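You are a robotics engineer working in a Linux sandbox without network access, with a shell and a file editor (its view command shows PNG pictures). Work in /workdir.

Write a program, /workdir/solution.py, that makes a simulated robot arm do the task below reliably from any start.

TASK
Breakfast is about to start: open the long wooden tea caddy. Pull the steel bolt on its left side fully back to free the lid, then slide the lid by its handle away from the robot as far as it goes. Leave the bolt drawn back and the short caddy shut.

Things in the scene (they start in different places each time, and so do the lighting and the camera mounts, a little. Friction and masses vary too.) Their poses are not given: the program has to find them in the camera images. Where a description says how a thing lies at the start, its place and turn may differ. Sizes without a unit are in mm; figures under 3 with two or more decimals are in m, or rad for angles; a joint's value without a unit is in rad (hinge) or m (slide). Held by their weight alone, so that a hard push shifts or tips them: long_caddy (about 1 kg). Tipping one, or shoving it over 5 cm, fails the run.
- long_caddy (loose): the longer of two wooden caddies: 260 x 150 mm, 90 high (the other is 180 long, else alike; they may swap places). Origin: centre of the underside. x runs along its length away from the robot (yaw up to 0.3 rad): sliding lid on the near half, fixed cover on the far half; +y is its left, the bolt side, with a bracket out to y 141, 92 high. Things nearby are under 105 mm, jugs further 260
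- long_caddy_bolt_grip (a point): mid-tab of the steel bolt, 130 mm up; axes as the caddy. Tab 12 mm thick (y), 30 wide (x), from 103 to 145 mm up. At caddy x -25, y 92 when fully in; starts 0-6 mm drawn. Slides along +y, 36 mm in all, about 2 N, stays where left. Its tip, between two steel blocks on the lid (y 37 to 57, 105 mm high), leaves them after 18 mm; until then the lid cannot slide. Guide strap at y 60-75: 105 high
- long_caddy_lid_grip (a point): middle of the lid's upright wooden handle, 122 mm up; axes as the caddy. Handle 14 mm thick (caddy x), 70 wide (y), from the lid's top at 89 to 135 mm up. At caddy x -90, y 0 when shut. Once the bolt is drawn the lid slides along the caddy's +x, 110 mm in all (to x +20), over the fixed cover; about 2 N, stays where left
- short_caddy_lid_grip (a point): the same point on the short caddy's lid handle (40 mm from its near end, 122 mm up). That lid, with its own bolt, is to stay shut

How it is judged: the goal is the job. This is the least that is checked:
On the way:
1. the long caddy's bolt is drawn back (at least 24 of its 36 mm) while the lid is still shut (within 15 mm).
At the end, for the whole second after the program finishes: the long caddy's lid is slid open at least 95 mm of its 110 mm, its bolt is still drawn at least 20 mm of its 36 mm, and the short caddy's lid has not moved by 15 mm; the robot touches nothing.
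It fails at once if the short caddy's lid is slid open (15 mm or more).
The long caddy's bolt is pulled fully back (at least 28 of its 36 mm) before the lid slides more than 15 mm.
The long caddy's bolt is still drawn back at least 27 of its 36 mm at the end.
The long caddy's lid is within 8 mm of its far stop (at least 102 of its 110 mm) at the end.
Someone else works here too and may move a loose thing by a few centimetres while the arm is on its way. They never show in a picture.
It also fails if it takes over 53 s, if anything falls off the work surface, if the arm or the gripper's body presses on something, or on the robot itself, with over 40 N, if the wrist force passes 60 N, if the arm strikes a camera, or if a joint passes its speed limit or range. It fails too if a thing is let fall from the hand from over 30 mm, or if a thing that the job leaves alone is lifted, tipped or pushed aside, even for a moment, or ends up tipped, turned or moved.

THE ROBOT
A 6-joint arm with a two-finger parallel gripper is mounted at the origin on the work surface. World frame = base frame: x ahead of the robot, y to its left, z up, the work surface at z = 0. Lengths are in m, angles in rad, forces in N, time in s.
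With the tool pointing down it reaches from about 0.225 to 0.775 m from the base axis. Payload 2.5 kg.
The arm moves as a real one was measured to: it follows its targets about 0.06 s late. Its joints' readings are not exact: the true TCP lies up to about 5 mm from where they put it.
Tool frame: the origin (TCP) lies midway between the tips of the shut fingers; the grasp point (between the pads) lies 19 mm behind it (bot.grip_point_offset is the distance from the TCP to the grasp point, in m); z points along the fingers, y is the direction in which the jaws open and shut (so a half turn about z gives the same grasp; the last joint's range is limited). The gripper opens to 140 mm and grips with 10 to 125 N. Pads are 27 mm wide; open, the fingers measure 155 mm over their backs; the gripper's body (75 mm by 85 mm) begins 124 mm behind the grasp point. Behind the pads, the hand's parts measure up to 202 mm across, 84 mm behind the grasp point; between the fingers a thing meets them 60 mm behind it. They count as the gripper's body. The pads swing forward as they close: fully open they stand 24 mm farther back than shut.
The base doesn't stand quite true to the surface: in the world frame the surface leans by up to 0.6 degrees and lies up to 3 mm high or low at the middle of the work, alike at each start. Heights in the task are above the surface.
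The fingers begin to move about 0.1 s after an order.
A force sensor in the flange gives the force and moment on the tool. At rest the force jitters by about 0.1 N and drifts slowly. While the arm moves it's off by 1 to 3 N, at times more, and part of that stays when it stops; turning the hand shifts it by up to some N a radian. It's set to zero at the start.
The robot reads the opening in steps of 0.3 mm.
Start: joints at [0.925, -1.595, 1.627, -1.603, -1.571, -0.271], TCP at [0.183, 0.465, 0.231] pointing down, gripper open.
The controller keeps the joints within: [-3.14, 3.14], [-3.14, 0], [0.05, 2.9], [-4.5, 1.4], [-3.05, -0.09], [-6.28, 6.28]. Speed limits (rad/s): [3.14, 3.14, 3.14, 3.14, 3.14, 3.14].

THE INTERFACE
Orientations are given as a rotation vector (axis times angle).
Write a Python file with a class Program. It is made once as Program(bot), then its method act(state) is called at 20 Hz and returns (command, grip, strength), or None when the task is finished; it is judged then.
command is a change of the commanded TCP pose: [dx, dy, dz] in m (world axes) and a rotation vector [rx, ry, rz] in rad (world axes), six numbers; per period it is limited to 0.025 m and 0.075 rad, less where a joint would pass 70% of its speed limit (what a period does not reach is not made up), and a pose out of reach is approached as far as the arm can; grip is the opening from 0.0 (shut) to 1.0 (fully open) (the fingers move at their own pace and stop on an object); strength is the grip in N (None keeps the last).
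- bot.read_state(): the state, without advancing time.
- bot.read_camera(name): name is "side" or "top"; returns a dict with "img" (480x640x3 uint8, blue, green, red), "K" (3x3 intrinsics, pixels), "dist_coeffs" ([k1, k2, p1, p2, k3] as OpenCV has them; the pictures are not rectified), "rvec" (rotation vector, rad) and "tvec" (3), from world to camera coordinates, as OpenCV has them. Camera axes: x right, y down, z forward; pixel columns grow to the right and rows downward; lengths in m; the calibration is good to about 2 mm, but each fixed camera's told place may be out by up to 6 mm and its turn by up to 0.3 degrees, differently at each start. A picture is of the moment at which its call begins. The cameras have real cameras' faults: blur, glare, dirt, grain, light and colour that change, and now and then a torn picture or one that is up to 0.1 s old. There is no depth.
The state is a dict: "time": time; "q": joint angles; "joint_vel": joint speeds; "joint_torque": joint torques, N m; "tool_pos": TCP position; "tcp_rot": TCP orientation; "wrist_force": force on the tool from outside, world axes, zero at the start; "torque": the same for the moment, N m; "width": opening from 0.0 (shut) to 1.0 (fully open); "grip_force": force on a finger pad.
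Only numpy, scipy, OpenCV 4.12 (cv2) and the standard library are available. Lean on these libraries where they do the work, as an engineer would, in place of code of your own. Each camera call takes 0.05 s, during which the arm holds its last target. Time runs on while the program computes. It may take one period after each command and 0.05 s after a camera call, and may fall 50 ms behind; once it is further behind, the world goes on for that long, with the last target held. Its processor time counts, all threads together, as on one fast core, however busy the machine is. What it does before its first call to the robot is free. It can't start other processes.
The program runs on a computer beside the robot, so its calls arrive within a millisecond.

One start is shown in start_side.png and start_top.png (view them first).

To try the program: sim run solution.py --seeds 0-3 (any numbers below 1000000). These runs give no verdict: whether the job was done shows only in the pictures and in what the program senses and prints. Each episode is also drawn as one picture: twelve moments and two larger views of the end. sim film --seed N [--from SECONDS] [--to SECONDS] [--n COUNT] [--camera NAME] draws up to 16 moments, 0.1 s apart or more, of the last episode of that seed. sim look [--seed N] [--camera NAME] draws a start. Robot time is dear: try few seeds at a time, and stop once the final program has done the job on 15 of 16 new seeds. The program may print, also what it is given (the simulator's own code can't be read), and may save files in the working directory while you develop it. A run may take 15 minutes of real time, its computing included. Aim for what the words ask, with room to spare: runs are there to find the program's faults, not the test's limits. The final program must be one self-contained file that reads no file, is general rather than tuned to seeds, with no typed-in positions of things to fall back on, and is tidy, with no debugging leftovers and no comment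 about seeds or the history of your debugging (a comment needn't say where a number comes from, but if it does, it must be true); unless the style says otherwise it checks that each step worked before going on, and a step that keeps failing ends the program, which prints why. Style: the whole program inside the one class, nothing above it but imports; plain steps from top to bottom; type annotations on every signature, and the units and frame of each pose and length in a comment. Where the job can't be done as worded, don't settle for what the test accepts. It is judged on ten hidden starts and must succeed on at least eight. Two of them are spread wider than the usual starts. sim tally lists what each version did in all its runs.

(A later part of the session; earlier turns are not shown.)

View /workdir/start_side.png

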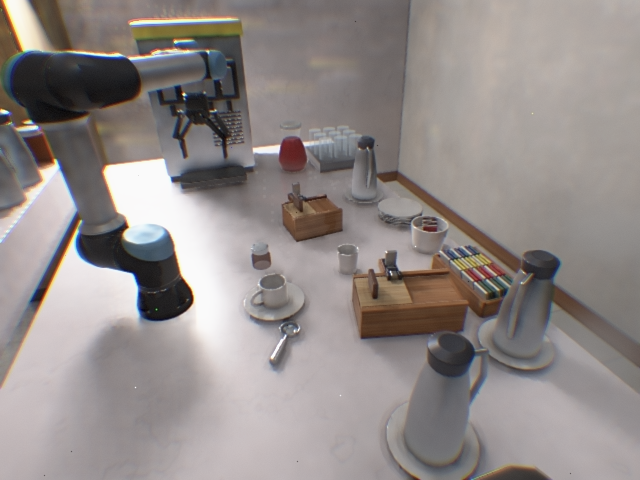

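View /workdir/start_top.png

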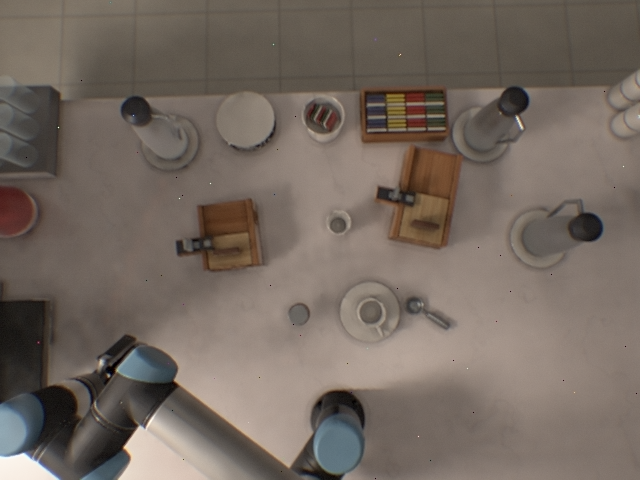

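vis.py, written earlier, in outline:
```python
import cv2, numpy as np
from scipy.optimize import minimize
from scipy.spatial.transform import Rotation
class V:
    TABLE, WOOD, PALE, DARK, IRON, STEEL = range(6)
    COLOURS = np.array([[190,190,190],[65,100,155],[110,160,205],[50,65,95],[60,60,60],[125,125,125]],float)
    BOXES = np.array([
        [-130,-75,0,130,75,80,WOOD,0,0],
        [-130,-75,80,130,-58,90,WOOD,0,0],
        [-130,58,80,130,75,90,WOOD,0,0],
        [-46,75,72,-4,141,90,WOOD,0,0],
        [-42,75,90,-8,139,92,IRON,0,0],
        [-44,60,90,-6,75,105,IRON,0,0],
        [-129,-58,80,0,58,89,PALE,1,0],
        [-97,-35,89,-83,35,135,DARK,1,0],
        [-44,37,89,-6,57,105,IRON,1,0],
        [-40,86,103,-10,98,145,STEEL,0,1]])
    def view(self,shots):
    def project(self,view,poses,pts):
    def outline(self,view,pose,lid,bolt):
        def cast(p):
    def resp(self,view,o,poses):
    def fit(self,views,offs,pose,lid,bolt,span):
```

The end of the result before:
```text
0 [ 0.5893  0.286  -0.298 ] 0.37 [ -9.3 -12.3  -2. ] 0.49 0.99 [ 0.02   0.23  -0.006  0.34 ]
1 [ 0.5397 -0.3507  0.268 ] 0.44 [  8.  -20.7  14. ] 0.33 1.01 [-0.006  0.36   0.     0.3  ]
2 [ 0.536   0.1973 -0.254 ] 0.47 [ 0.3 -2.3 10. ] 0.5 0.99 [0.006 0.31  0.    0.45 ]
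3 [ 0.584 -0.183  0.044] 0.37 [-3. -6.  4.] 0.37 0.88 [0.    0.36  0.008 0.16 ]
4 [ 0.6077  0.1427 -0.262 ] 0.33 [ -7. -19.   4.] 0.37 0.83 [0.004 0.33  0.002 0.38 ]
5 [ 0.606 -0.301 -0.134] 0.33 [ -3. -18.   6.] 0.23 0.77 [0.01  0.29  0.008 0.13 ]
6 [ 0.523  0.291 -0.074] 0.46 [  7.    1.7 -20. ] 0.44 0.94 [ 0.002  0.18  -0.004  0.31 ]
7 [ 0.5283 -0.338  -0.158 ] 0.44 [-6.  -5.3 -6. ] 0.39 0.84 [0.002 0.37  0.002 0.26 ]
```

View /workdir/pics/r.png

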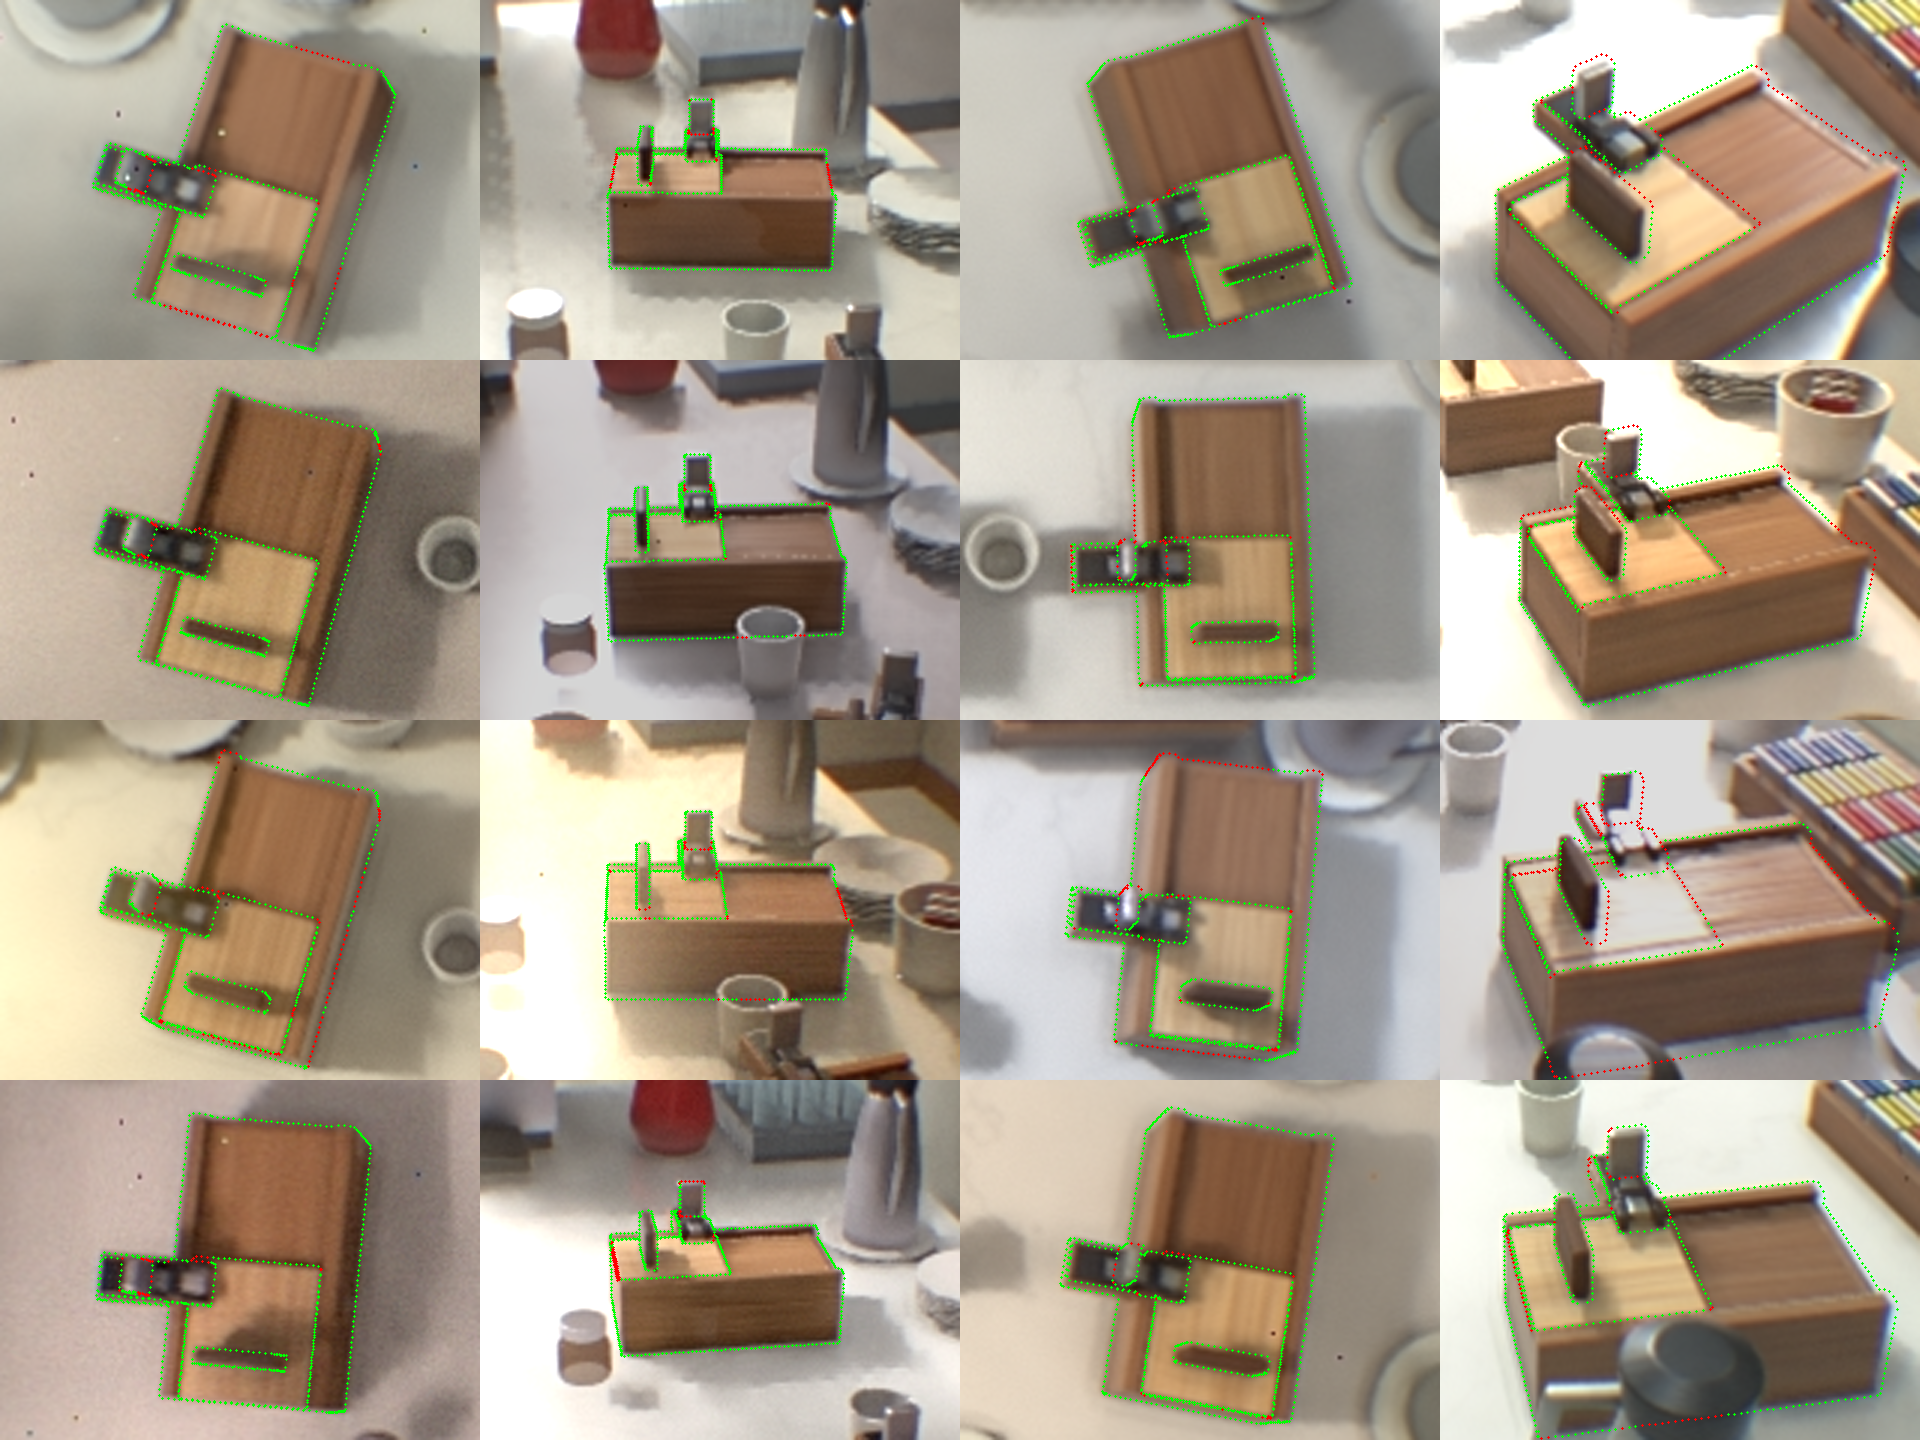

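```bash
cd /workdir; cat > t2.py <<'E'
from vis import *
import pickle,coarse
class W(V):
    k=0;z=0
    def outline(s,*a):
        o=super().outline(*a); n=o['w'].sum(2); n/=np.linalg.norm(n,axis=1,keepdims=True); o['n']=n; return o
    def resp(self,view,o,poses):
        px=self.project(view,poses,o['pts']+[0,0,self.z])-(self.k*o['n']).astype(np.float32)
        g=sum(np.einsum('pnc,nc->pn',cv2.remap(view['grad'][a],px,None,cv2.INTER_LINEAR),o['w'][:,a]) for a in (0,1))
        return g/(abs(g)+.2)
s=W();D=[]
for i in range(8):
    d=pickle.load(open(f'data/s{i}.pkl','rb')); t,sd=s.view(d['top']),s.view(d['side']); D.append((t,sd,np.array(coarse.coarse(t)[0][1:4])))
for s.k,s.z in ((0,0),(.3,0),(.6,0),(.9,0),(.5,-.003),(.5,-.006),(.5,-.01)):
    R=[]
    for t,sd,p0 in D:
        p,a=s.fit([t],[0],p0,0,.003,(.012,.012,.06)); q,b=s.fit([sd],[0],p,0,.003,(.016,.032,.0)); R.append([a,b,*(q-p)*1000])
    print(s.k,s.z,np.mean(R,0).round(3),np.std(R,0).round(2),np.round(R)[:,3])
E
python3 t2.py
```

```text
0 0 [  0.401   0.39   -1.666 -10.289   0.5  ] [ 0.05  0.08  5.88  7.82 11.61] [-12. -21.  -2.  -6. -19. -18.   1.  -5.]
0.3 0 [  0.38    0.388  -2.541 -10.249   4.75 ] [ 0.06  0.08  6.58  7.67 14.49] [-12. -19.  -3.  -6. -19. -19.   2.  -6.]
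0.6 0 [ 0.349  0.379 -3.21  -9.708 -1.   ] [ 0.06  0.07  5.97  7.74 15.65] [-12. -23.  -3.  -6. -14. -17.   3.  -6.]
0.9 0 [ 0.312  0.364 -2.958 -9.916  2.25 ] [ 0.06  0.05  6.13  7.46 14.23] [-13. -24.  -4.  -7. -13. -15.   3.  -7.]
0.5 -0.003 [ 0.363  0.395 -1.874 -5.125 -1.   ] [ 0.06  0.07  5.8   8.04 13.96] [ -6. -19.   2.  -2.  -9. -12.   8.  -2.]
0.5 -0.006 [ 0.366  0.403 -0.666 -1.25  -0.75 ] [ 0.06  0.07  5.9   8.96 12.8 ] [ -0. -16.   8.   1.  -9.  -9.  13.   2.]
0.5 -0.01 [ 0.37   0.411  1.334  5.331 -0.25 ] [ 0.06  0.07  5.74  9.57 11.77] [  8. -12.  15.   7.  -2.  -1.  21.   8.]
```

```bash
cd /workdir; cat > solution.py <<'E'
from collections.abc import Generator
from typing import Any

import cv2
import numpy as np
from scipy.spatial.transform import Rotation


class Program:
    """Draw the long tea caddy's bolt, then slide its lid open.

    The cameras find the caddy, the fingers centre themselves on each grip by
    touch, and the wrist force tells when a slide has reached its stop.

    Units are m, rad, N and s unless a comment says otherwise. A "pose" is the
    caddy's [x, y, yaw] (m, m, rad) in the world frame. The caddy frame has its
    origin under the caddy's centre, x along the lid's slide, y along the bolt's.
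    """

    Action = tuple[np.ndarray, float, float]
    Steps = Generator[Action, None, Any]
    Arrays = dict[str, np.ndarray]

    PERIOD = 0.05  # s
    FULL_OPENING = 0.140  # m between the pads
    READY_OPENING = 0.060  # m between the pads, on the way down to a grip
    STRENGTH = 15.0  # N
    TRAVEL_HEIGHT = 0.190  # m, world z of the TCP, clear of both caddies
    ATTEMPTS = 3

    # The two slides. grip: TCP position with the slide shut (m, caddy frame);
    # heading: direction of travel (rad, caddy frame); thickness: of the grip
    # along that direction (m); stroke: whole travel (m).
    SLIDES = {
        "bolt": {"grip": (-0.025, 0.092, 0.118), "heading": np.pi / 2, "thickness": 0.012, "stroke": 0.036},
        "lid": {"grip": (-0.090, 0.0, 0.106), "heading": 0.0, "thickness": 0.014, "stroke": 0.110},
    }

    # Rough colours (blue, green, red); only their contrasts are used.
    TABLE, WOOD, PALE_WOOD = (190, 190, 190), (65, 100, 155), (110, 160, 205)
    DARK_WOOD, IRON, STEEL = (50, 65, 95), (60, 60, 60), (125, 125, 125)
    # The shut caddy as boxes: part, colour, low and high corner (mm, caddy frame).
    BOXES = (
        ("body", WOOD, (-130, -75, 0), (130, 75, 80)),
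        ("body", WOOD, (-130, -75, 80), (130, -58, 90)),  # right rail
        ("body", WOOD, (-130, 58, 80), (130, 75, 90)),  # left rail
        ("body", WOOD, (-46, 75, 72), (-4, 141, 90)),  # bracket
        ("body", IRON, (-42, 75, 90), (-8, 139, 92)),  # plate on the bracket
        ("body", IRON, (-44, 60, 90), (-6, 75, 105)),  # guide strap
        ("lid", PALE_WOOD, (-129, -58, 80), (0, 58, 89)),
        ("lid", DARK_WOOD, (-97, -35, 89), (-83, 35, 135)),  # handle
        ("lid", IRON, (-44, 37, 89), (-6, 57, 105)),  # blocks
        ("bolt", STEEL, (-40, 86, 103), (-10, 98, 145)),  # tab
    )

    def __init__(self, bot: Any) -> None:
        self.bot = bot
        self.state: dict[str, Any] = {}
        self.opening = self.FULL_OPENING  # m, ordered gap between the pads
        self.pose = np.zeros(3)  # set by find_caddy
        self.bias: dict[str, np.ndarray] = {}  # pose seen by each camera, less self.pose
        self.slid = {"bolt": 0.003, "lid": 0.0}  # m from shut, along each slide
        self.steps = self.open_caddy()

    def act(self, state: dict[str, Any]) -> Action | None:
        self.state = state
        try:
            return next(self.steps, None)
        except RuntimeError as reason:
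            print(f"Stopped: {reason}")
            return None

    # The job

    def open_caddy(self) -> Steps:
        self.find_caddy()
        for name in ("bolt", "lid"):
            yield from self.wait(0.05)
            for _ in range(3):
                if (yield from self.reach(name)):
                    break
            yield from self.grasp(name)
            axis = self.axis(name)
            print(name, "pull", self.state["time"], (self.state["tool_pos"] - self.grip_point(name)) @ axis)
            yield from self.move(self.state["tool_pos"] + axis * (self.SLIDES[name]["stroke"] + 0.002), speed=0.03)
            self.slid[name] = self.SLIDES[name]["stroke"]
            yield from self.wait(0.5)
            yield from self.let_go()
            self.track_caddy()

    def reach(self, name: str) -> Steps:
        self.opening = self.READY_OPENING
        heading = self.pose[2] - self.SLIDES[name]["heading"]
        yield from self.move(np.append(self.grip_point(name)[:2], self.TRAVEL_HEIGHT), heading)
        if self.track_caddy() > 0.006:
            return False
        yield from self.move(self.grip_point(name), speed=0.06)
        if self.track_caddy() > 0.006:
            yield from self.let_go()
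            return False
        return True

    def grasp(self, name: str) -> Steps:
        axis, thickness = self.axis(name), self.SLIDES[name]["thickness"]
        rest = yield from self.wait(0.2)
        while self.opening > thickness - 0.002:
            self.opening -= 0.001
            push = ((yield from self.wait(self.PERIOD)) - rest) @ axis
            if abs(push) > 0.8:
                gap = self.state["width"] * self.FULL_OPENING
                print("touch", self.state["time"], push, gap)
                self.opening = gap
                yield from self.move(self.state["tool_pos"] + np.sign(push) * axis * (gap - thickness) / 2)
                break
        while self.opening > thickness - 0.006:
            self.opening -= 0.002
            yield from self.wait(self.PERIOD)
        self.opening = 0.0
        yield from self.wait(0.5)

    def let_go(self) -> Steps:
        self.opening = self.READY_OPENING
        yield from self.wait(0.6)
        yield from self.move(np.append(self.state["tool_pos"][:2], self.TRAVEL_HEIGHT))

    def axis(self, name: str) -> np.ndarray:
        """Unit vector (world frame) along which a slide opens."""
        heading = self.pose[2] + self.SLIDES[name]["heading"]
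        return np.array([np.cos(heading), np.sin(heading), 0.0])

    def grip_point(self, name: str) -> np.ndarray:
        """TCP position (m, world frame) for holding a slide where it now stands."""
        shut = Rotation.from_euler("z", self.pose[2]).apply(self.SLIDES[name]["grip"])
        return np.append(self.pose[:2], 0.0) + shut + self.slid[name] * self.axis(name)

    # Motion

    def wait(self, seconds: float) -> Steps:
        """Hold still; returns the mean wrist force (N, world frame)."""
        forces = []
        for _ in range(round(seconds / self.PERIOD)):
            yield np.zeros(6), self.opening / self.FULL_OPENING, self.STRENGTH
            forces.append(self.state["wrist_force"])
        return np.mean(forces, axis=0)

    def move(self, goal: np.ndarray, jaws: float | None = None, speed: float = 0.25) -> Steps:
        turn = np.zeros(3)
        if jaws is not None:
            wanted = Rotation.from_euler("xz", [np.pi, jaws + np.pi / 2])
            turn = (wanted * Rotation.from_rotvec(self.state["tcp_rot"]).inv()).as_rotvec()
        shift = goal - self.state["tool_pos"]
        seconds = max(np.linalg.norm(shift) / speed, np.linalg.norm(turn) / 0.85, 0.3)
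        progress = (1 - np.cos(np.linspace(0, np.pi, int(seconds / self.PERIOD) + 2))) / 2
        for share in np.diff(progress):
            yield share * np.append(shift, turn), self.opening / self.FULL_OPENING, self.STRENGTH
        yield from self.wait(0.2)
        print("err", self.state["time"], ((goal - self.state["tool_pos"]) * 1000).round(1))

    # Vision

    def find_caddy(self) -> None:
        top, side = self.look("top"), self.look("side")
        self.bias = {"top": np.zeros(3), "side": np.zeros(3)}
        rough, cover = self.search_table(top)
        from_top, match = self.fit({"top": top}, rough, (0.02, 0.02, 0.12))
        from_side, m2 = self.fit({"side": side}, from_top, (0.02, 0.032, 0.0))
        self.pose = from_top + (0.45, 0.1, 0.25) * (from_side - from_top)
        self.bias = {"top": from_top - self.pose, "side": from_side - self.pose}
        print("found", self.pose, cover, match, m2, self.bias)

    def track_caddy(self) -> float:
        views = {camera: self.look(camera) for camera in self.bias}
        pose, match = self.fit(views, self.pose, (0.06, 0.06, 0.18))
        moved = np.linalg.norm((pose - self.pose) * (1, 1, 0.1))
        print("track", self.state["time"], ((pose - self.pose) * 1000).round(1), match)
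        if moved > 0.006:
            self.pose = pose
        return moved

    def look(self, camera: str) -> Arrays:
        """Take an undistorted picture; the median of three removes tears and grain."""
        shots = [self.bot.read_camera(camera) for _ in range(3)]
        a, b, c = (shot["img"] for shot in shots)
        median = np.clip(c, np.minimum(a, b), np.maximum(a, b))
        shot = shots[0]
        image = cv2.undistort(median, shot["K"], shot["dist_coeffs"]).astype(np.float32)
        rotation = cv2.Rodrigues(shot["rvec"])[0]
        light = cv2.blur(image.mean(axis=2), (15, 15))[..., None] + 10
        smooth = cv2.GaussianBlur(image, (0, 0), 0.6)
        return {
            "image": image,
            "slope_u": cv2.Sobel(smooth, cv2.CV_32F, 1, 0, scale=1 / 8) / light,
            "slope_v": cv2.Sobel(smooth, cv2.CV_32F, 0, 1, scale=1 / 8) / light,
            "projection": shot["K"] @ np.c_[rotation, shot["tvec"]],  # world (m) to pixels
            "eye": -rotation.T @ shot["tvec"],  # m, world frame
        }

    def search_table(self, view: Arrays) -> tuple[np.ndarray, float]:
        """Rough pose of the wooden patch most like the long caddy, and its likeness (0 to 1)."""
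        # A plan of all within reach, level with the caddy's top (m, world frame).
        cell, corner, height = 0.004, np.array([0.0, -0.8]), 0.09
        plan_to_world = np.array([[cell, 0, corner[0]], [0, cell, corner[1]], [0, 0, height], [0, 0, 1]])
        plan = cv2.warpPerspective(view["image"], view["projection"] @ plan_to_world, (250, 400),
                                   flags=cv2.INTER_LINEAR | cv2.WARP_INVERSE_MAP)
        warmth = np.log((plan[..., 2] + 8) / (plan[..., 0] + 8))
        wood = np.clip((warmth - np.median(warmth)) / 0.35, 0, 1)
        ticks = np.arange(-45, 46) * cell  # m from the template's centre, world axes
        ahead, left = np.meshgrid(ticks, ticks)
        found = []
        for yaw in np.linspace(-0.6, 0.6, 31):
            x = abs(ahead * np.cos(yaw) + left * np.sin(yaw))  # m, caddy frame
            y = abs(left * np.cos(yaw) - ahead * np.sin(yaw))
            inside = (x < 0.130) & (y < 0.075)
            around = (x < 0.150) & (y < 0.100) & ~inside
            template = (inside / inside.sum() - 0.5 * around / around.sum()).astype(np.float32)
            _, likeness, _, place = cv2.minMaxLoc(cv2.matchTemplate(wood, template, cv2.TM_CCORR))
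            found.append((np.append(corner + cell * np.array(place) + ticks[-1], yaw), likeness))
        return max(found, key=lambda candidate: candidate[1])

    def fit(self, views: dict[str, Arrays], pose: np.ndarray,
            span: tuple[float, float, float]) -> tuple[np.ndarray, float]:
        """Pose within span (m, m, rad) of the given one that best matches the views, and its match."""
        for step in ((0.004, 0.004, 0.03), (0.0015, 0.0015, 0.01), (0.0005, 0.0005, 0.003)):
            ticks = [np.arange(-round(s / d), round(s / d) + 1) * d for s, d in zip(span, step)]
            poses = pose + np.stack(np.meshgrid(*ticks), axis=-1).reshape(-1, 3)
            match = np.zeros(len(poses))
            for camera, view in views.items():
                edges = self.outline(view, pose + self.bias[camera], self.slid)
                match += self.edge_match(view, edges, poses + self.bias[camera]).mean(axis=1) / len(views)
            pose, span = poses[match.argmax()], step
        return pose, float(match.max())

    def outline(self, view: Arrays, pose: np.ndarray, slid: dict[str, float]) -> Arrays:
        """Points (m, caddy frame) on the caddy's edges where this view should show a change of colour."""
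        parts, colours, lows, highs = (np.array(column) for column in zip(*self.BOXES))
        shifts = np.outer(parts == "lid", (slid["lid"], 0, 0)) + np.outer(parts == "bolt", (0, slid["bolt"], 0))
        lows, highs = lows / 1000 + shifts, highs / 1000 + shifts  # m, caddy frame, as is all below
        eye = Rotation.from_euler("z", -pose[2]).apply(view["eye"] - np.append(pose[:2], 0.0))

        def cast(targets: np.ndarray) -> tuple[np.ndarray, np.ndarray]:
            """First hit of each ray from the eye: share of the way to its target, and colour."""
            rays = (targets - eye)[:, None]
            low, high = (lows - eye) / rays, (highs - eye) / rays
            enter, leave = np.minimum(low, high).max(axis=2), np.maximum(low, high).min(axis=2)
            hits = np.c_[np.where(enter < leave, enter, np.inf), np.full(len(targets), 1e3)]
            return hits.min(axis=1), np.vstack([colours, self.TABLE])[hits.argmin(axis=1)]

        points, tangents, owners = [], [], []
        for part, low, high in zip(parts, lows, highs):
            for corner in np.ndindex(2, 2, 2):
                for edge in np.diag(high - low)[np.equal(corner, 0)]:
                    count = int(edge.sum() / 0.005)
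                    points.append(np.where(corner, high, low) + np.outer((np.arange(count) + 0.5) / count, edge))
                    tangents += [edge] * count
                    owners += [part] * count
        points = np.vstack(points)
        across = np.cross(tangents, points - eye)
        across *= 0.002 / np.linalg.norm(across, axis=1, keepdims=True)
        contrast = cast(points + across)[1] - cast(points - across)[1]
        seen = contrast.any(axis=1) & (cast(points)[0] > 0.999)
        points, across, contrast = points[seen], across[seen], contrast[seen]
        normal = (self.project(view, points + across, pose[None]) - self.project(view, points, pose[None]))[0]
        normal /= np.linalg.norm(normal, axis=1, keepdims=True)
        contrast = (contrast / np.linalg.norm(contrast, axis=1, keepdims=True)).astype(np.float32)
        return {"points": points, "part": np.array(owners)[seen],
                "slope_u": normal[:, :1] * contrast, "slope_v": normal[:, 1:] * contrast}

    def edge_match(self, view: Arrays, edges: Arrays, poses: np.ndarray) -> np.ndarray:
        """How well (-1 to 1) the picture shows the expected change, per pose and edge point."""
        pixels = self.project(view, edges["points"], poses)
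        change = sum(np.einsum("pnc,nc->pn", cv2.remap(view[slope], pixels, None, cv2.INTER_LINEAR), edges[slope])
                     for slope in ("slope_u", "slope_v"))
        return change / (abs(change) + 0.2)

    def project(self, view: Arrays, points: np.ndarray, poses: np.ndarray) -> np.ndarray:
        """Pixels of points (m, caddy frame), per pose and point."""
        to_world = np.tile(np.eye(4), (len(poses), 1, 1))
        to_world[:, :3, :3] = Rotation.from_rotvec(poses * (0, 0, 1)).as_matrix()
        to_world[:, :2, 3] = poses[:, :2]
        to_pixels = (view["projection"] @ to_world).astype(np.float32)
        homogeneous = np.c_[points, np.ones(len(points))].T.astype(np.float32)
        u, v, depth = (to_pixels[:, row] @ homogeneous for row in range(3))
        return cv2.merge([u / depth, v / depth])
E
cat > wrap.txt <<'E'

import pickle
Base=Program
class Program(Base):
    def __init__(s,bot):
        super().__init__(bot); s.log=[]; s.views=[]; s.key=None
    def look(s,c):
        v=super().look(c)
        if s.key is None: s.key='%.5f'%v['eye'][0]; print('KEY',s.key)
        s.views.append((c,s.state['time'],v,s.pose.copy(),dict(s.slid),dict(s.bias))); return v
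    def act(s,st):
        r=super().act(st); s.log.append((st,r))
        if r is None:
            print('END',st['time'])
            pickle.dump(dict(log=s.log,views=s.views,pose=s.pose),open('data/r_%s.pkl'%s.key,'wb'))
        return r
E
cat > run.sh <<'E'
cat solution.py wrap.txt > dev.py; sim run dev.py --seeds $1 | tee out.txt
awk '/^seed/{s=$2;sub(":","",s)} /KEY/{print "mv data/r_"$2".pkl data/r"s".pkl"}' out.txt | sh
E
cat > plot.py <<'E'
import pickle,sys,numpy as np
d=pickle.load(open(f'data/r{sys.argv[1]}.pkl','rb')); a=d['pose'][2]; R=np.array([[np.cos(a),np.sin(a),0],[-np.sin(a),np.cos(a),0],[0,0,1]])
for st,r in d['log'][::int(sys.argv[4])]:
    if float(sys.argv[2])<=st['time']<=float(sys.argv[3]): print('%.2f'%st['time'],'%.1f %.1f %.1f'%tuple(R@(st['tool_pos']-[*d['pose'][:2],0])*1000),'F %.1f %.1f %.1f'%tuple(R@st['wrist_force']),'w %.1f g %.1f'%(st['width']*140,st['grip_force']))
E
sh run.sh 0-1; ls pics; python3 -c "import matplotlib"
```

```text
seed 0: stopped at 28.76 s: the program stopped with an error, or used up its computing time (28.76 s, 3.31 s of it while the program computed)
  peaks (forces smoothed over 0.04 s; joint_speed as a share of its limit): {'wrist_N': 4.11, 'joint_speed': 0.44}
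  printed:
    Traceback (most recent call last):
      File "/workdir/dev.py", line 298, in act
        pickle.dump(dict(log=s.log,views=s.views,pose=s.pose),open('data/r_%s.pkl'%s.key,'wb'))
        ~~~~~~~~~~~^^^^^^^^^^^^^^^^^^^^^^^^^^^^^^^^^^^^^^^^^^^^^^^^^^^^^^^^^^^^^^^^^^^^^^^^^^^^
    OSError: [Errno 27] File too large
    KEY 0.37299
    found [ 0.58495  0.28475 -0.297  ] 0.8044241666793823 0.3651774525642395 0.48962756991386414 {'top': array([0.00405, 0.00125, 0.     ]), 'side': array([-0.00495, -0.01125,  0.     ])}
    err 2.4583 [-0.   0.   0.1]
    track 2.4583 [0.  0.5 0. ] 0.30394307896494865
    err 4.75 [ 0. -0. -0.]
    track 4.75 [0. 0. 0.] 0.3190060630440712
    touch 8.3167 -1.0708239134696949 0.013974
    err 8.8167 [-0.  -0.1 -0. ]
    bolt pull 9.5167 -0.0008137963081005508
    err 11.0167 [-0.1  0.4 -0.3]
    err 12.6167 [-0.1 -0.  -0.2]
    track 12.6167 [ 2.   7.5 -6. ] 0.3152634724974632
    err 15.6333 [ 0.  0. -0.]
    track 15.6333 [ 0. -1.  6.] 0.30959098786115646
    err 18.2667 [-0. -0.  0.]
    track 18.2667 [ 0.  -0.5  3. ] 0.31221067905426025
    touch 21.5583 1.4429418813791144 0.01918
    err 22.0583 [ 0.1 -0.1  0. ]
    lid pull 22.8583 0.0025602958364134938
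    err 26.8083 [0.2 0.  0.2]
    err 28.4583 [-0.1 -0.  -0.2]
    track 28.4583 [ 1. -2.  0.] 0.31508664414286613
    END 28.4583
seed 1: stopped at 29.60 s: the program stopped with an error, or used up its computing time (29.6 s, 3.35 s of it while the program computed)
  peaks (forces smoothed over 0.04 s; joint_speed as a share of its limit): {'wrist_N': 3.75, 'joint_speed': 0.46}
  printed:
    Traceback (most recent call last):
      File "/workdir/dev.py", line 298, in act
        pickle.dump(dict(log=s.log,views=s.views,pose=s.pose),open('data/r_%s.pkl'%s.key,'wb'))
        ~~~~~~~~~~~^^^^^^^^^^^^^^^^^^^^^^^^^^^^^^^^^^^^^^^^^^^^^^^^^^^^^^^^^^^^^^^^^^^^^^^^^^^^
    OSError: [Errno 27] File too large
    KEY 0.35466
    found [ 0.5431  -0.35255  0.27325] 0.8235600590705872 0.4352726638317108 0.3245721757411957 {'top': array([-0.0036 ,  0.00205, -0.00325]), 'side': array([ 0.0044 , -0.01845,  0.00975])}
    err 3.85 [0. 0. 0.]
    track 3.85 [0. 0. 0.] 0.22592228651046753
    err 6.0583 [ 0. -0. -0.]
    track 6.0583 [  0.5   0.  -13. ] 0.25353769958019257
    touch 8.1417 -0.8220198753612584 0.044936
    err 8.6417 [ 0.  -0.   0.1]
    bolt pull 10.1417 -0.016509825594412796
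    err 11.6417 [-0.2  0.2 -0.2]
    err 13.2417 [-0.   0.  -0.2]
    track 13.2417 [-3.5 14.5  7. ] 0.2468234747648239
    err 16.425 [ 0.  0. -0.]
    track 16.425 [0. 0. 0.] 0.3553476482629776
    err 19.1 [-0. -0.  0.]
    track 19.1 [ 0.  0. -3.] 0.2657046690583229
    touch 22.5 -1.3030024724850147 0.01507
    err 23.0 [-0.1 -0.  -0. ]
    lid pull 23.7 -0.0005090643372775947
    err 27.65 [ 0.2  0.2 -0.2]
    err 29.3 [-0.   0.1 -0.2]
    track 29.3 [0.5 0.  0. ] 0.30572961270809174
    END 29.3
seed 0 drawn, picture: /workdir/pics/film_10_0.png
seed 1 drawn, picture: /workdir/pics/film_10_1.png
2 run
film_10_0.png
film_10_1.png
r.png
side0.png
side1.png
top0.png
top1.png
Traceback (most recent call last):
  File "<string>", line 1, in <module>
    import matplotlib
ModuleNotFoundError: No module named 'matplotlib'
```

View /workdir/pics/film_10_1.png

```bash
cd /workdir; rm data/r0.pkl data/r1.pkl; sed -i "s/s.state\['time'\],v,s.pose/s.state['time'],dict(image=v['image'].astype(np.uint8),projection=v['projection'],eye=v['eye']),s.pose/" wrap.txt; sh run.sh 1-2 | grep -v err; python3 plot.py 1 7 12.5 1;python3 plot.py 1 21.5 29 2
```

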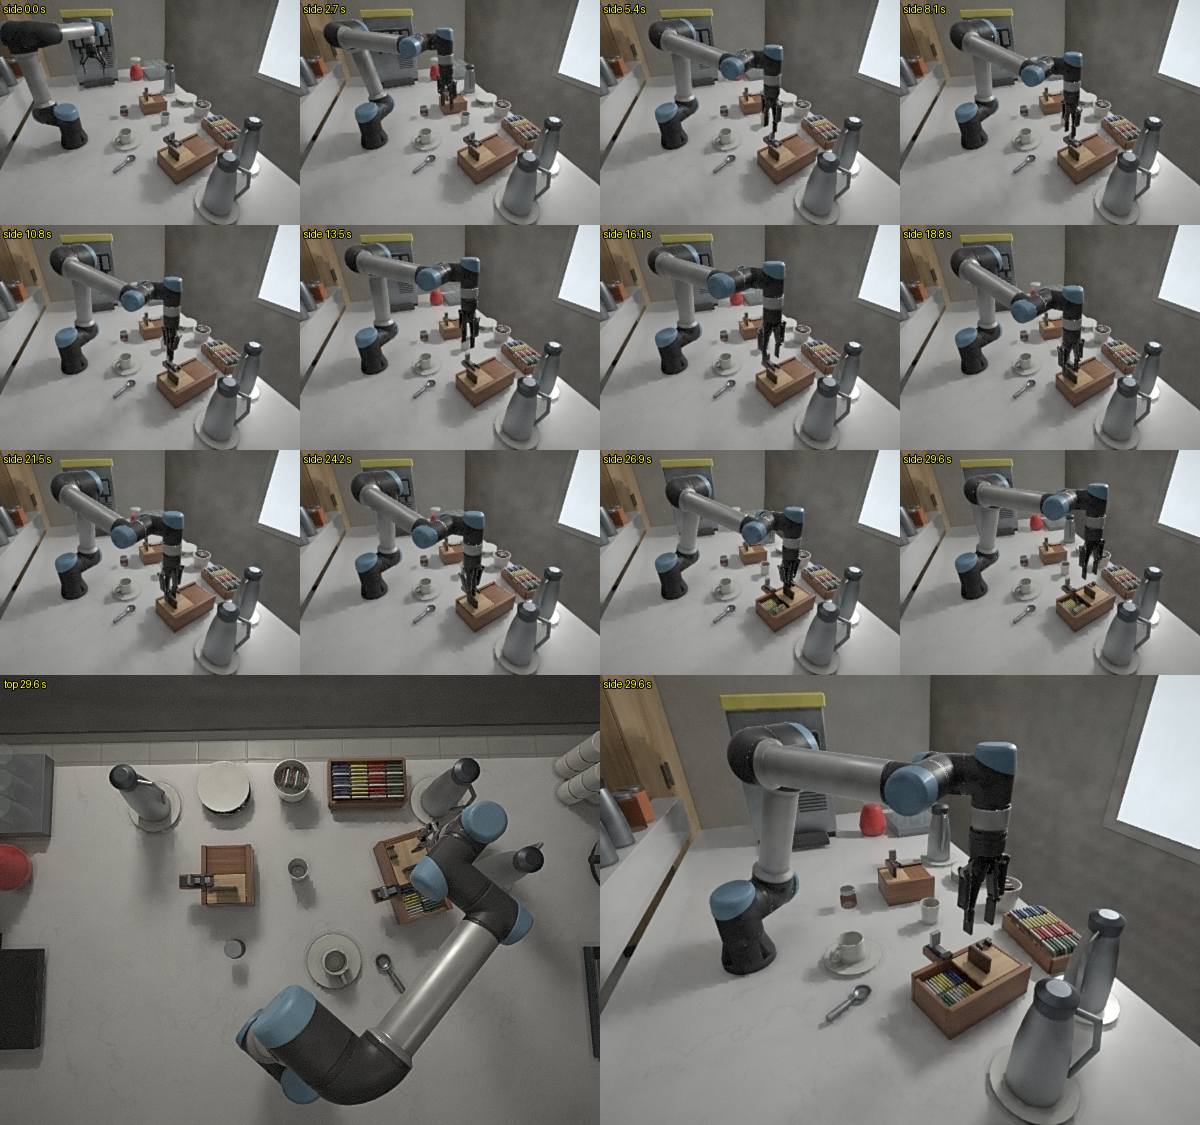

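```text
seed 1: ran (31.97 s, 4.42 s of it while the program computed)
  peaks (forces smoothed over 0.04 s; joint_speed as a share of its limit): {'wrist_N': 3.75, 'joint_speed': 0.46}
  printed:
    KEY 0.35466
    found [ 0.5431  -0.35255  0.27325] 0.8235600590705872 0.4352726638317108 0.3245721757411957 {'top': array([-0.0036 ,  0.00205, -0.00325]), 'side': array([ 0.0044 , -0.01845,  0.00975])}
    track 3.8417 [0. 0. 0.] 0.2271725833415985
    track 6.3417 [  0.5   0.  -10. ] 0.25304532051086426
    touch 8.3583 -1.3103221963858 0.044936
    bolt pull 10.3583 -0.016513357237211132
    track 13.4583 [-3.5 14.5  7. ] 0.2466953694820404
    track 16.5333 [0. 0. 0.] 0.35620540380477905
    track 19.1667 [ 0.  0. -3.] 0.2657039538025856
    touch 22.9583 -1.3346564538779069 0.01507
    lid pull 24.1583 -0.0005090643372775947
    track 29.7583 [0.5 0.  0. ] 0.305305615067482
    END 29.7583
seed 2: ran (36.07 s, 5.77 s of it while the program computed)
  peaks (forces smoothed over 0.04 s; joint_speed as a share of its limit): {'wrist_N': 4.66, 'joint_speed': 0.46}; upsets: ['long_caddy was moved 19 mm at 3.8 s']
  printed:
    KEY 0.36594
    found [ 0.536    0.19725 -0.25125] 0.8751330375671387 0.4684350788593292 0.5098642706871033 {'top': array([ 0.     ,  0.00025, -0.00175]), 'side': array([ 0.     , -0.00225,  0.00525])}
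    track 2.4083 [0. 0. 3.] 0.30822012200951576
    track 4.7 [16.5 -9.   3. ] 0.3119444102048874
    track 7.2333 [0. 0. 0.] 0.30837979912757874
    track 9.6667 [0. 0. 6.] 0.3124473839998245
    touch 13.0917 -1.3013202057065867 0.01918
    bolt pull 14.4417 -0.0034785313309869397
    track 17.5417 [ 1.5  6.  -6. ] 0.31937333941459656
    track 20.6583 [ 0.5 -1.5 -3. ] 0.34620122611522675
    track 23.4 [  1.  -1. -19.] 0.3209219351410866
    touch 26.9 -1.321782083058986 0.016166
    lid pull 28.15 -0.0009734985705584562
    track 33.75 [3.5 0.  0. ] 0.3642013221979141
    END 33.75
seed 1 drawn, picture: /workdir/pics/film_12_1.png
seed 2 drawn, picture: /workdir/pics/film_12_2.png
2 run
7.36 -25.0 80.3 118.0 F -4.7 1.2 0.1 w 60.0 g 0.0
7.41 -25.0 80.3 118.0 F -4.6 1.1 0.1 w 60.0 g 0.0
7.46 -25.0 80.3 118.0 F -4.5 1.1 0.2 w 60.0 g 0.0
7.51 -25.0 80.3 118.0 F -4.8 1.2 0.1 w 60.0 g 0.0
7.56 -25.0 80.3 118.0 F -4.5 1.1 -0.1 w 60.0 g 0.0
7.61 -25.0 80.3 118.0 F -4.6 1.4 0.0 w 60.0 g 0.0
7.66 -25.0 80.3 118.0 F -5.0 1.4 0.2 w 58.9 g 0.0
7.71 -25.0 80.3 118.0 F -4.4 1.4 -0.0 w 58.1 g 0.0
7.76 -25.0 80.3 118.0 F -4.6 1.1 -0.2 w 57.0 g 0.0
7.81 -25.0 80.3 118.0 F -4.3 1.3 -0.2 w 55.9 g 0.0
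7.86 -25.0 80.3 118.0 F -4.4 1.0 -0.1 w 55.1 g 0.0
7.91 -25.0 80.3 118.0 F -4.3 1.1 -0.1 w 54.0 g 0.0
7.96 -25.0 80.3 118.0 F -4.7 1.0 -0.4 w 53.2 g 0.0
8.01 -25.0 80.3 118.0 F -4.6 1.3 0.0 w 52.1 g 0.0
8.06 -25.0 80.3 118.0 F -4.7 1.4 0.3 w 51.0 g 0.0
8.11 -25.0 80.3 118.0 F -4.5 1.1 -0.1 w 50.1 g 0.0
8.16 -25.0 80.3 118.0 F -4.2 1.4 -0.1 w 49.0 g 0.0
8.21 -25.0 80.3 118.0 F -4.7 1.3 -0.1 w 47.9 g 0.0
8.26 -25.0 80.3 118.0 F -4.6 1.0 0.1 w 47.1 g 0.0
8.31 -25.0 80.3 118.0 F -4.5 1.3 0.3 w 46.0 g 0.0
8.36 -25.0 80.2 118.1 F -4.6 -0.2 -0.3 w 44.9 g 0.4
8.41 -25.0 80.0 118.1 F -4.5 1.3 0.3 w 44.1 g 0.2
8.46 -25.0 79.0 118.1 F -4.4 2.3 -0.1 w 43.0 g 0.0
8.51 -24.9 76.4 118.0 F -3.7 1.6 0.0 w 44.9 g 0.0
8.56 -25.0 72.6 118.1 F -4.1 1.6 -0.1 w 44.9 g 0.0
8.61 -25.0 68.7 118.1 F -3.6 1.9 -0.5 w 44.9 g 0.0
8.66 -25.1 65.6 118.1 F -4.3 0.2 -0.5 w 44.9 g 0.0
8.71 -25.1 64.1 118.0 F -4.0 -0.2 -0.2 w 44.9 g 0.0
8.76 -25.1 63.7 118.0 F -3.6 0.9 0.0 w 44.9 g 0.0
8.81 -25.1 63.8 118.0 F -3.5 1.3 -0.0 w 44.9 g 0.0
8.86 -25.1 63.8 118.0 F -4.1 1.0 -0.0 w 44.9 g 0.0
8.91 -25.1 63.8 118.0 F -4.0 1.0 -0.1 w 44.9 g 0.0
8.96 -25.1 63.8 118.0 F -4.1 1.3 -0.0 w 44.9 g 0.0
9.01 -25.1 63.8 118.0 F -4.1 1.1 0.1 w 43.0 g 0.0
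9.06 -25.1 63.8 118.0 F -4.1 1.1 -0.0 w 41.1 g 0.0
9.11 -25.1 63.8 118.0 F -3.9 0.8 -0.0 w 38.9 g 0.0
9.16 -25.1 63.8 118.0 F -3.9 1.0 0.1 w 37.0 g 0.0
9.21 -25.1 63.8 118.0 F -4.2 1.0 0.1 w 35.1 g 0.0
9.26 -25.1 63.8 118.0 F -4.0 1.2 0.3 w 32.9 g 0.0
9.31 -25.1 63.8 118.0 F -3.9 1.2 -0.0 w 31.0 g 0.0
9.36 -25.1 63.8 118.0 F -4.0 1.0 -0.1 w 29.0 g 0.0
9.41 -25.1 63.8 118.0 F -3.8 1.2 0.4 w 27.1 g 0.0
9.46 -25.1 63.8 118.0 F -3.9 0.9 -0.4 w 24.9 g 0.0
9.51 -25.1 63.8 118.0 F -4.1 1.0 -0.0 w 23.0 g 0.0
9.56 -25.1 63.8 118.0 F -3.7 0.9 0.3 w 21.1 g 0.0
9.61 -25.1 63.8 118.0 F -4.0 1.1 0.1 w 18.9 g 0.0
9.66 -25.1 63.8 118.0 F -4.4 1.0 0.3 w 17.0 g 0.0
9.71 -25.1 63.8 118.0 F -3.9 1.1 -0.0 w 15.1 g 0.0
9.76 -25.1 63.8 118.0 F -4.1 1.1 0.1 w 12.9 g 0.0
9.81 -25.1 63.8 118.1 F -5.2 0.8 1.0 w 11.5 g 12.8
9.86 -25.1 63.8 118.1 F -5.1 1.2 1.0 w 11.2 g 15.3
9.91 -25.1 63.8 118.1 F -5.1 0.9 1.0 w 11.2 g 15.3
9.96 -25.1 63.8 118.1 F -5.2 1.0 1.2 w 11.2 g 15.3
10.01 -25.2 63.8 118.1 F -5.1 1.0 0.8 w 11.2 g 15.3
10.06 -25.1 63.8 118.1 F -5.2 1.0 0.8 w 11.2 g 15.3
10.11 -25.1 63.8 118.1 F -5.4 1.2 1.3 w 11.2 g 15.3
10.16 -25.1 63.8 118.1 F -5.1 0.8 0.8 w 11.2 g 15.3
10.21 -25.1 63.8 118.1 F -5.1 1.2 1.1 w 11.2 g 15.3
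10.26 -25.2 63.8 118.1 F -4.9 1.2 0.7 w 11.2 g 15.3
10.31 -25.2 63.8 118.1 F -5.3 1.2 0.9 w 11.2 g 15.3
10.36 -25.1 63.8 118.1 F -5.2 1.2 0.9 w 11.2 g 15.3
10.41 -25.1 63.8 118.1 F -4.9 0.8 0.9 w 11.2 g 15.3
10.46 -25.1 63.9 118.1 F -4.4 -0.4 0.0 w 11.2 g 15.2
10.51 -25.1 64.2 118.1 F -3.8 -0.8 0.2 w 11.2 g 15.2
10.56 -25.1 64.8 118.1 F -4.2 -0.8 -0.6 w 11.2 g 15.2
10.61 -25.1 65.7 118.1 F -3.0 -1.2 -0.8 w 11.2 g 15.2
10.66 -25.1 66.8 118.1 F -3.9 -1.2 0.1 w 11.2 g 15.2
10.71 -25.1 68.2 118.1 F -3.7 -1.5 0.3 w 11.2 g 15.2
10.76 -25.1 69.8 118.1 F -4.0 -1.2 -0.5 w 11.2 g 15.2
10.81 -25.1 71.6 118.1 F -3.7 -1.0 -0.2 w 11.2 g 15.2
10.86 -25.1 73.6 118.1 F -3.0 -0.2 0.3 w 11.2 g 15.2
10.91 -25.0 75.6 118.1 F -3.3 -0.8 -0.1 w 11.2 g 15.2
10.96 -25.0 77.8 118.1 F -3.6 -0.7 0.6 w 11.2 g 15.2
11.01 -25.0 80.0 118.1 F -3.8 -1.3 -0.2 w 11.2 g 15.2
11.06 -25.0 82.3 118.1 F -4.2 -0.4 0.3 w 11.2 g 15.2
11.11 -25.0 84.6 118.1 F -3.9 -0.9 -0.2 w 11.2 g 15.2
11.16 -24.9 86.8 118.1 F -3.6 -1.5 -0.2 w 11.2 g 15.2
11.21 -24.9 89.0 118.1 F -4.2 -1.6 0.8 w 11.2 g 15.2
11.26 -24.9 91.1 118.1 F -3.4 -1.2 0.4 w 11.2 g 15.3
11.31 -24.9 93.1 118.2 F -3.7 -0.6 0.5 w 11.2 g 15.3
11.36 -24.8 94.9 118.2 F -2.7 -0.9 0.4 w 11.2 g 15.3
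11.41 -24.8 96.5 118.2 F -3.1 -1.0 0.7 w 11.2 g 15.3
11.46 -24.8 98.0 118.2 F -3.5 -1.3 1.5 w 11.2 g 15.3
11.51 -24.8 99.2 118.2 F -3.1 -1.8 0.9 w 11.2 g 15.3
11.56 -24.8 100.2 118.2 F -3.5 -1.0 1.3 w 11.2 g 15.3
11.61 -24.8 100.9 118.3 F -3.9 -0.7 1.0 w 11.2 g 15.3
11.66 -24.8 101.3 118.3 F -3.7 -1.4 1.2 w 11.2 g 15.3
11.71 -24.8 101.5 118.3 F -3.7 -1.4 0.8 w 11.2 g 15.3
11.76 -24.8 101.5 118.2 F -3.5 -1.2 0.9 w 11.2 g 15.4
11.81 -24.8 101.5 118.3 F -3.9 -1.1 0.8 w 11.2 g 15.4
11.86 -24.8 101.5 118.2 F -3.7 -1.1 1.1 w 11.2 g 15.4
11.91 -24.8 101.5 118.2 F -3.6 -1.1 1.1 w 11.2 g 15.4
11.96 -24.8 101.5 118.2 F -3.8 -1.1 1.2 w 11.2 g 15.4
12.01 -24.8 101.5 118.2 F -3.8 -1.3 1.2 w 11.2 g 15.4
12.06 -24.8 101.5 118.2 F -3.8 -1.0 1.4 w 11.2 g 15.4
12.11 -24.8 101.5 118.3 F -4.0 -1.4 1.1 w 11.2 g 15.4
12.16 -24.8 101.5 118.2 F -3.6 -1.1 1.2 w 11.2 g 15.4
12.21 -24.8 101.5 118.2 F -3.8 -0.9 1.1 w 11.2 g 15.4
12.26 -24.8 101.5 118.2 F -3.7 -1.0 1.3 w 11.2 g 15.4
12.31 -24.8 101.5 118.2 F -3.7 -1.0 1.0 w 11.2 g 15.4
12.36 -24.8 101.5 118.3 F -3.5 -0.9 1.1 w 11.2 g 15.4
12.41 -24.8 101.5 118.2 F -3.9 -1.2 1.2 w 11.2 g 15.4
12.46 -24.8 101.5 118.2 F -4.0 -1.3 1.1 w 11.2 g 15.4
21.51 -90.0 0.0 106.0 F 2.4 0.8 0.3 w 44.1 g 0.0
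21.61 -90.0 0.0 106.0 F 2.3 0.9 0.8 w 41.9 g 0.0
21.71 -90.0 0.0 106.0 F 2.4 1.0 0.5 w 40.0 g 0.0
21.81 -90.0 0.0 106.0 F 2.4 0.6 0.6 w 38.1 g 0.0
21.91 -90.0 0.0 106.0 F 2.4 0.9 0.2 w 35.9 g 0.0
22.01 -90.0 0.0 106.0 F 2.7 0.9 0.4 w 34.0 g 0.0
22.11 -90.0 0.0 106.0 F 2.5 1.1 0.3 w 32.1 g 0.0
22.21 -90.0 0.0 106.0 F 2.6 1.0 0.4 w 30.1 g 0.0
22.31 -90.0 0.0 106.0 F 2.4 0.9 0.2 w 27.9 g 0.0
22.41 -90.0 0.0 106.0 F 2.4 1.2 0.4 w 26.0 g 0.0
22.51 -90.0 0.0 106.0 F 2.4 1.1 0.4 w 24.1 g 0.0
22.61 -90.0 0.0 106.0 F 2.6 1.0 0.7 w 21.9 g 0.0
22.71 -90.0 0.0 106.0 F 2.5 1.0 0.4 w 20.0 g 0.0
22.81 -90.0 0.0 106.0 F 2.7 1.1 0.5 w 18.1 g 0.0
22.91 -90.0 0.0 106.0 F 2.5 1.1 0.5 w 16.2 g 0.0
23.01 -90.2 -0.0 106.0 F 1.1 1.8 1.4 w 14.0 g 2.2
23.11 -90.2 -0.0 106.0 F 2.4 2.1 0.7 w 15.1 g 0.0
23.21 -90.4 0.0 106.0 F 2.7 2.1 0.6 w 15.1 g 0.0
23.31 -90.5 0.0 106.0 F 2.5 1.6 0.5 w 15.1 g 0.0
23.41 -90.5 0.0 106.0 F 2.5 1.8 0.7 w 15.1 g 0.0
23.51 -90.5 0.0 106.0 F 2.7 2.0 0.8 w 15.1 g 0.0
23.61 -90.5 -0.0 106.1 F 3.2 1.9 1.1 w 13.4 g 11.4
23.71 -90.5 -0.0 106.1 F 3.4 1.8 1.4 w 13.4 g 16.0
23.81 -90.5 -0.0 106.1 F 3.3 1.9 1.6 w 13.4 g 16.0
23.91 -90.5 -0.0 106.1 F 3.2 2.0 1.4 w 13.4 g 16.0
24.01 -90.5 -0.0 106.1 F 3.1 1.9 1.7 w 13.4 g 16.0
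24.11 -90.5 -0.0 106.1 F 3.3 2.1 1.3 w 13.4 g 16.0
24.21 -90.5 -0.0 106.1 F 3.0 1.9 1.4 w 13.4 g 16.0
24.31 -90.4 -0.0 106.1 F 1.6 2.5 2.2 w 13.4 g 16.1
24.41 -90.0 -0.1 106.1 F 1.0 2.7 1.5 w 13.4 g 16.1
24.51 -89.0 -0.1 106.1 F 1.6 2.6 1.3 w 13.4 g 16.1
24.61 -87.7 -0.1 106.1 F 1.6 2.4 1.7 w 13.4 g 16.1
24.71 -86.0 -0.1 106.1 F 1.0 3.2 1.6 w 13.4 g 16.1
24.81 -84.0 -0.1 106.1 F 1.3 2.4 1.7 w 13.4 g 16.1
24.91 -81.6 -0.1 106.1 F 1.1 2.0 1.2 w 13.4 g 16.1
25.01 -78.8 -0.1 106.1 F 1.7 1.8 1.5 w 13.4 g 16.1
25.11 -75.8 -0.1 106.1 F 1.8 2.5 2.2 w 13.4 g 16.1
25.21 -72.4 -0.1 106.1 F 0.8 2.6 2.7 w 13.4 g 16.1
25.31 -68.8 -0.1 106.1 F 1.3 1.9 2.1 w 13.4 g 16.1
25.41 -65.0 -0.1 106.1 F 0.5 1.6 1.8 w 13.4 g 16.1
25.51 -61.0 -0.1 106.1 F 1.3 2.4 0.7 w 13.4 g 16.1
25.61 -56.7 -0.2 106.1 F 1.1 1.9 1.9 w 13.4 g 16.1
25.71 -52.3 -0.2 106.1 F 2.1 1.6 1.5 w 13.4 g 16.1
25.81 -47.8 -0.2 106.1 F 0.3 2.7 1.6 w 13.4 g 16.1
25.91 -43.2 -0.2 106.1 F 0.9 2.5 1.1 w 13.4 g 16.2
26.01 -38.6 -0.2 106.2 F 0.8 1.2 2.1 w 13.4 g 16.2
26.11 -33.9 -0.2 106.2 F 1.0 1.2 1.2 w 13.4 g 16.2
26.21 -29.2 -0.2 106.2 F 2.3 2.2 1.4 w 13.4 g 16.2
26.31 -24.5 -0.3 106.2 F 1.9 0.5 1.4 w 13.4 g 16.2
26.41 -20.0 -0.3 106.2 F -0.3 0.4 1.2 w 13.4 g 16.2
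26.51 -15.5 -0.3 106.2 F 0.5 1.7 1.0 w 13.4 g 16.2
26.61 -11.2 -0.3 106.2 F 1.0 1.6 1.5 w 13.4 g 16.2
26.71 -7.0 -0.3 106.2 F -0.0 1.4 2.6 w 13.4 g 16.2
26.81 -3.0 -0.3 106.2 F 0.7 0.9 2.8 w 13.4 g 16.2
26.91 0.7 -0.3 106.2 F 0.5 1.2 2.5 w 13.4 g 16.2
27.01 4.2 -0.3 106.2 F 1.0 1.9 2.0 w 13.4 g 16.2
27.11 7.5 -0.3 106.2 F 0.5 0.2 2.5 w 13.4 g 16.2
27.21 10.4 -0.3 106.2 F 1.0 0.7 1.9 w 13.4 g 16.2
27.31 13.0 -0.3 106.2 F 0.6 1.1 1.9 w 13.4 g 16.2
27.41 15.3 -0.3 106.3 F 0.9 2.1 2.3 w 13.4 g 16.2
27.51 17.2 -0.3 106.3 F 0.8 0.8 2.5 w 13.4 g 16.2
27.61 18.8 -0.3 106.3 F 1.1 1.4 2.9 w 13.4 g 16.2
27.71 20.0 -0.3 106.3 F 1.1 1.3 3.5 w 13.4 g 16.3
27.81 20.8 -0.3 106.3 F 0.4 2.5 3.9 w 13.4 g 16.3
27.91 21.2 -0.2 106.3 F 0.7 2.6 3.1 w 13.4 g 16.3
28.01 21.3 -0.2 106.3 F 0.7 2.7 3.2 w 13.4 g 16.3
28.11 21.3 -0.2 106.3 F 0.7 2.5 3.3 w 13.4 g 16.3
28.21 21.3 -0.2 106.3 F 1.1 2.7 3.3 w 13.4 g 16.3
28.31 21.3 -0.2 106.3 F 0.7 2.8 3.2 w 13.4 g 16.3
28.41 21.3 -0.2 106.3 F 1.1 2.6 3.0 w 13.4 g 16.3
28.51 21.3 -0.2 106.3 F 0.8 2.4 3.2 w 13.4 g 16.3
28.61 21.3 -0.2 106.3 F 0.8 2.3 3.3 w 13.4 g 16.3
28.71 21.3 -0.2 106.3 F 0.9 2.6 2.8 w 13.4 g 16.3
28.81 21.5 -0.0 106.0 F 3.0 1.9 0.1 w 35.6 g 0.0
28.91 21.5 0.0 106.0 F 2.8 2.1 0.0 w 58.9 g 0.0
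```

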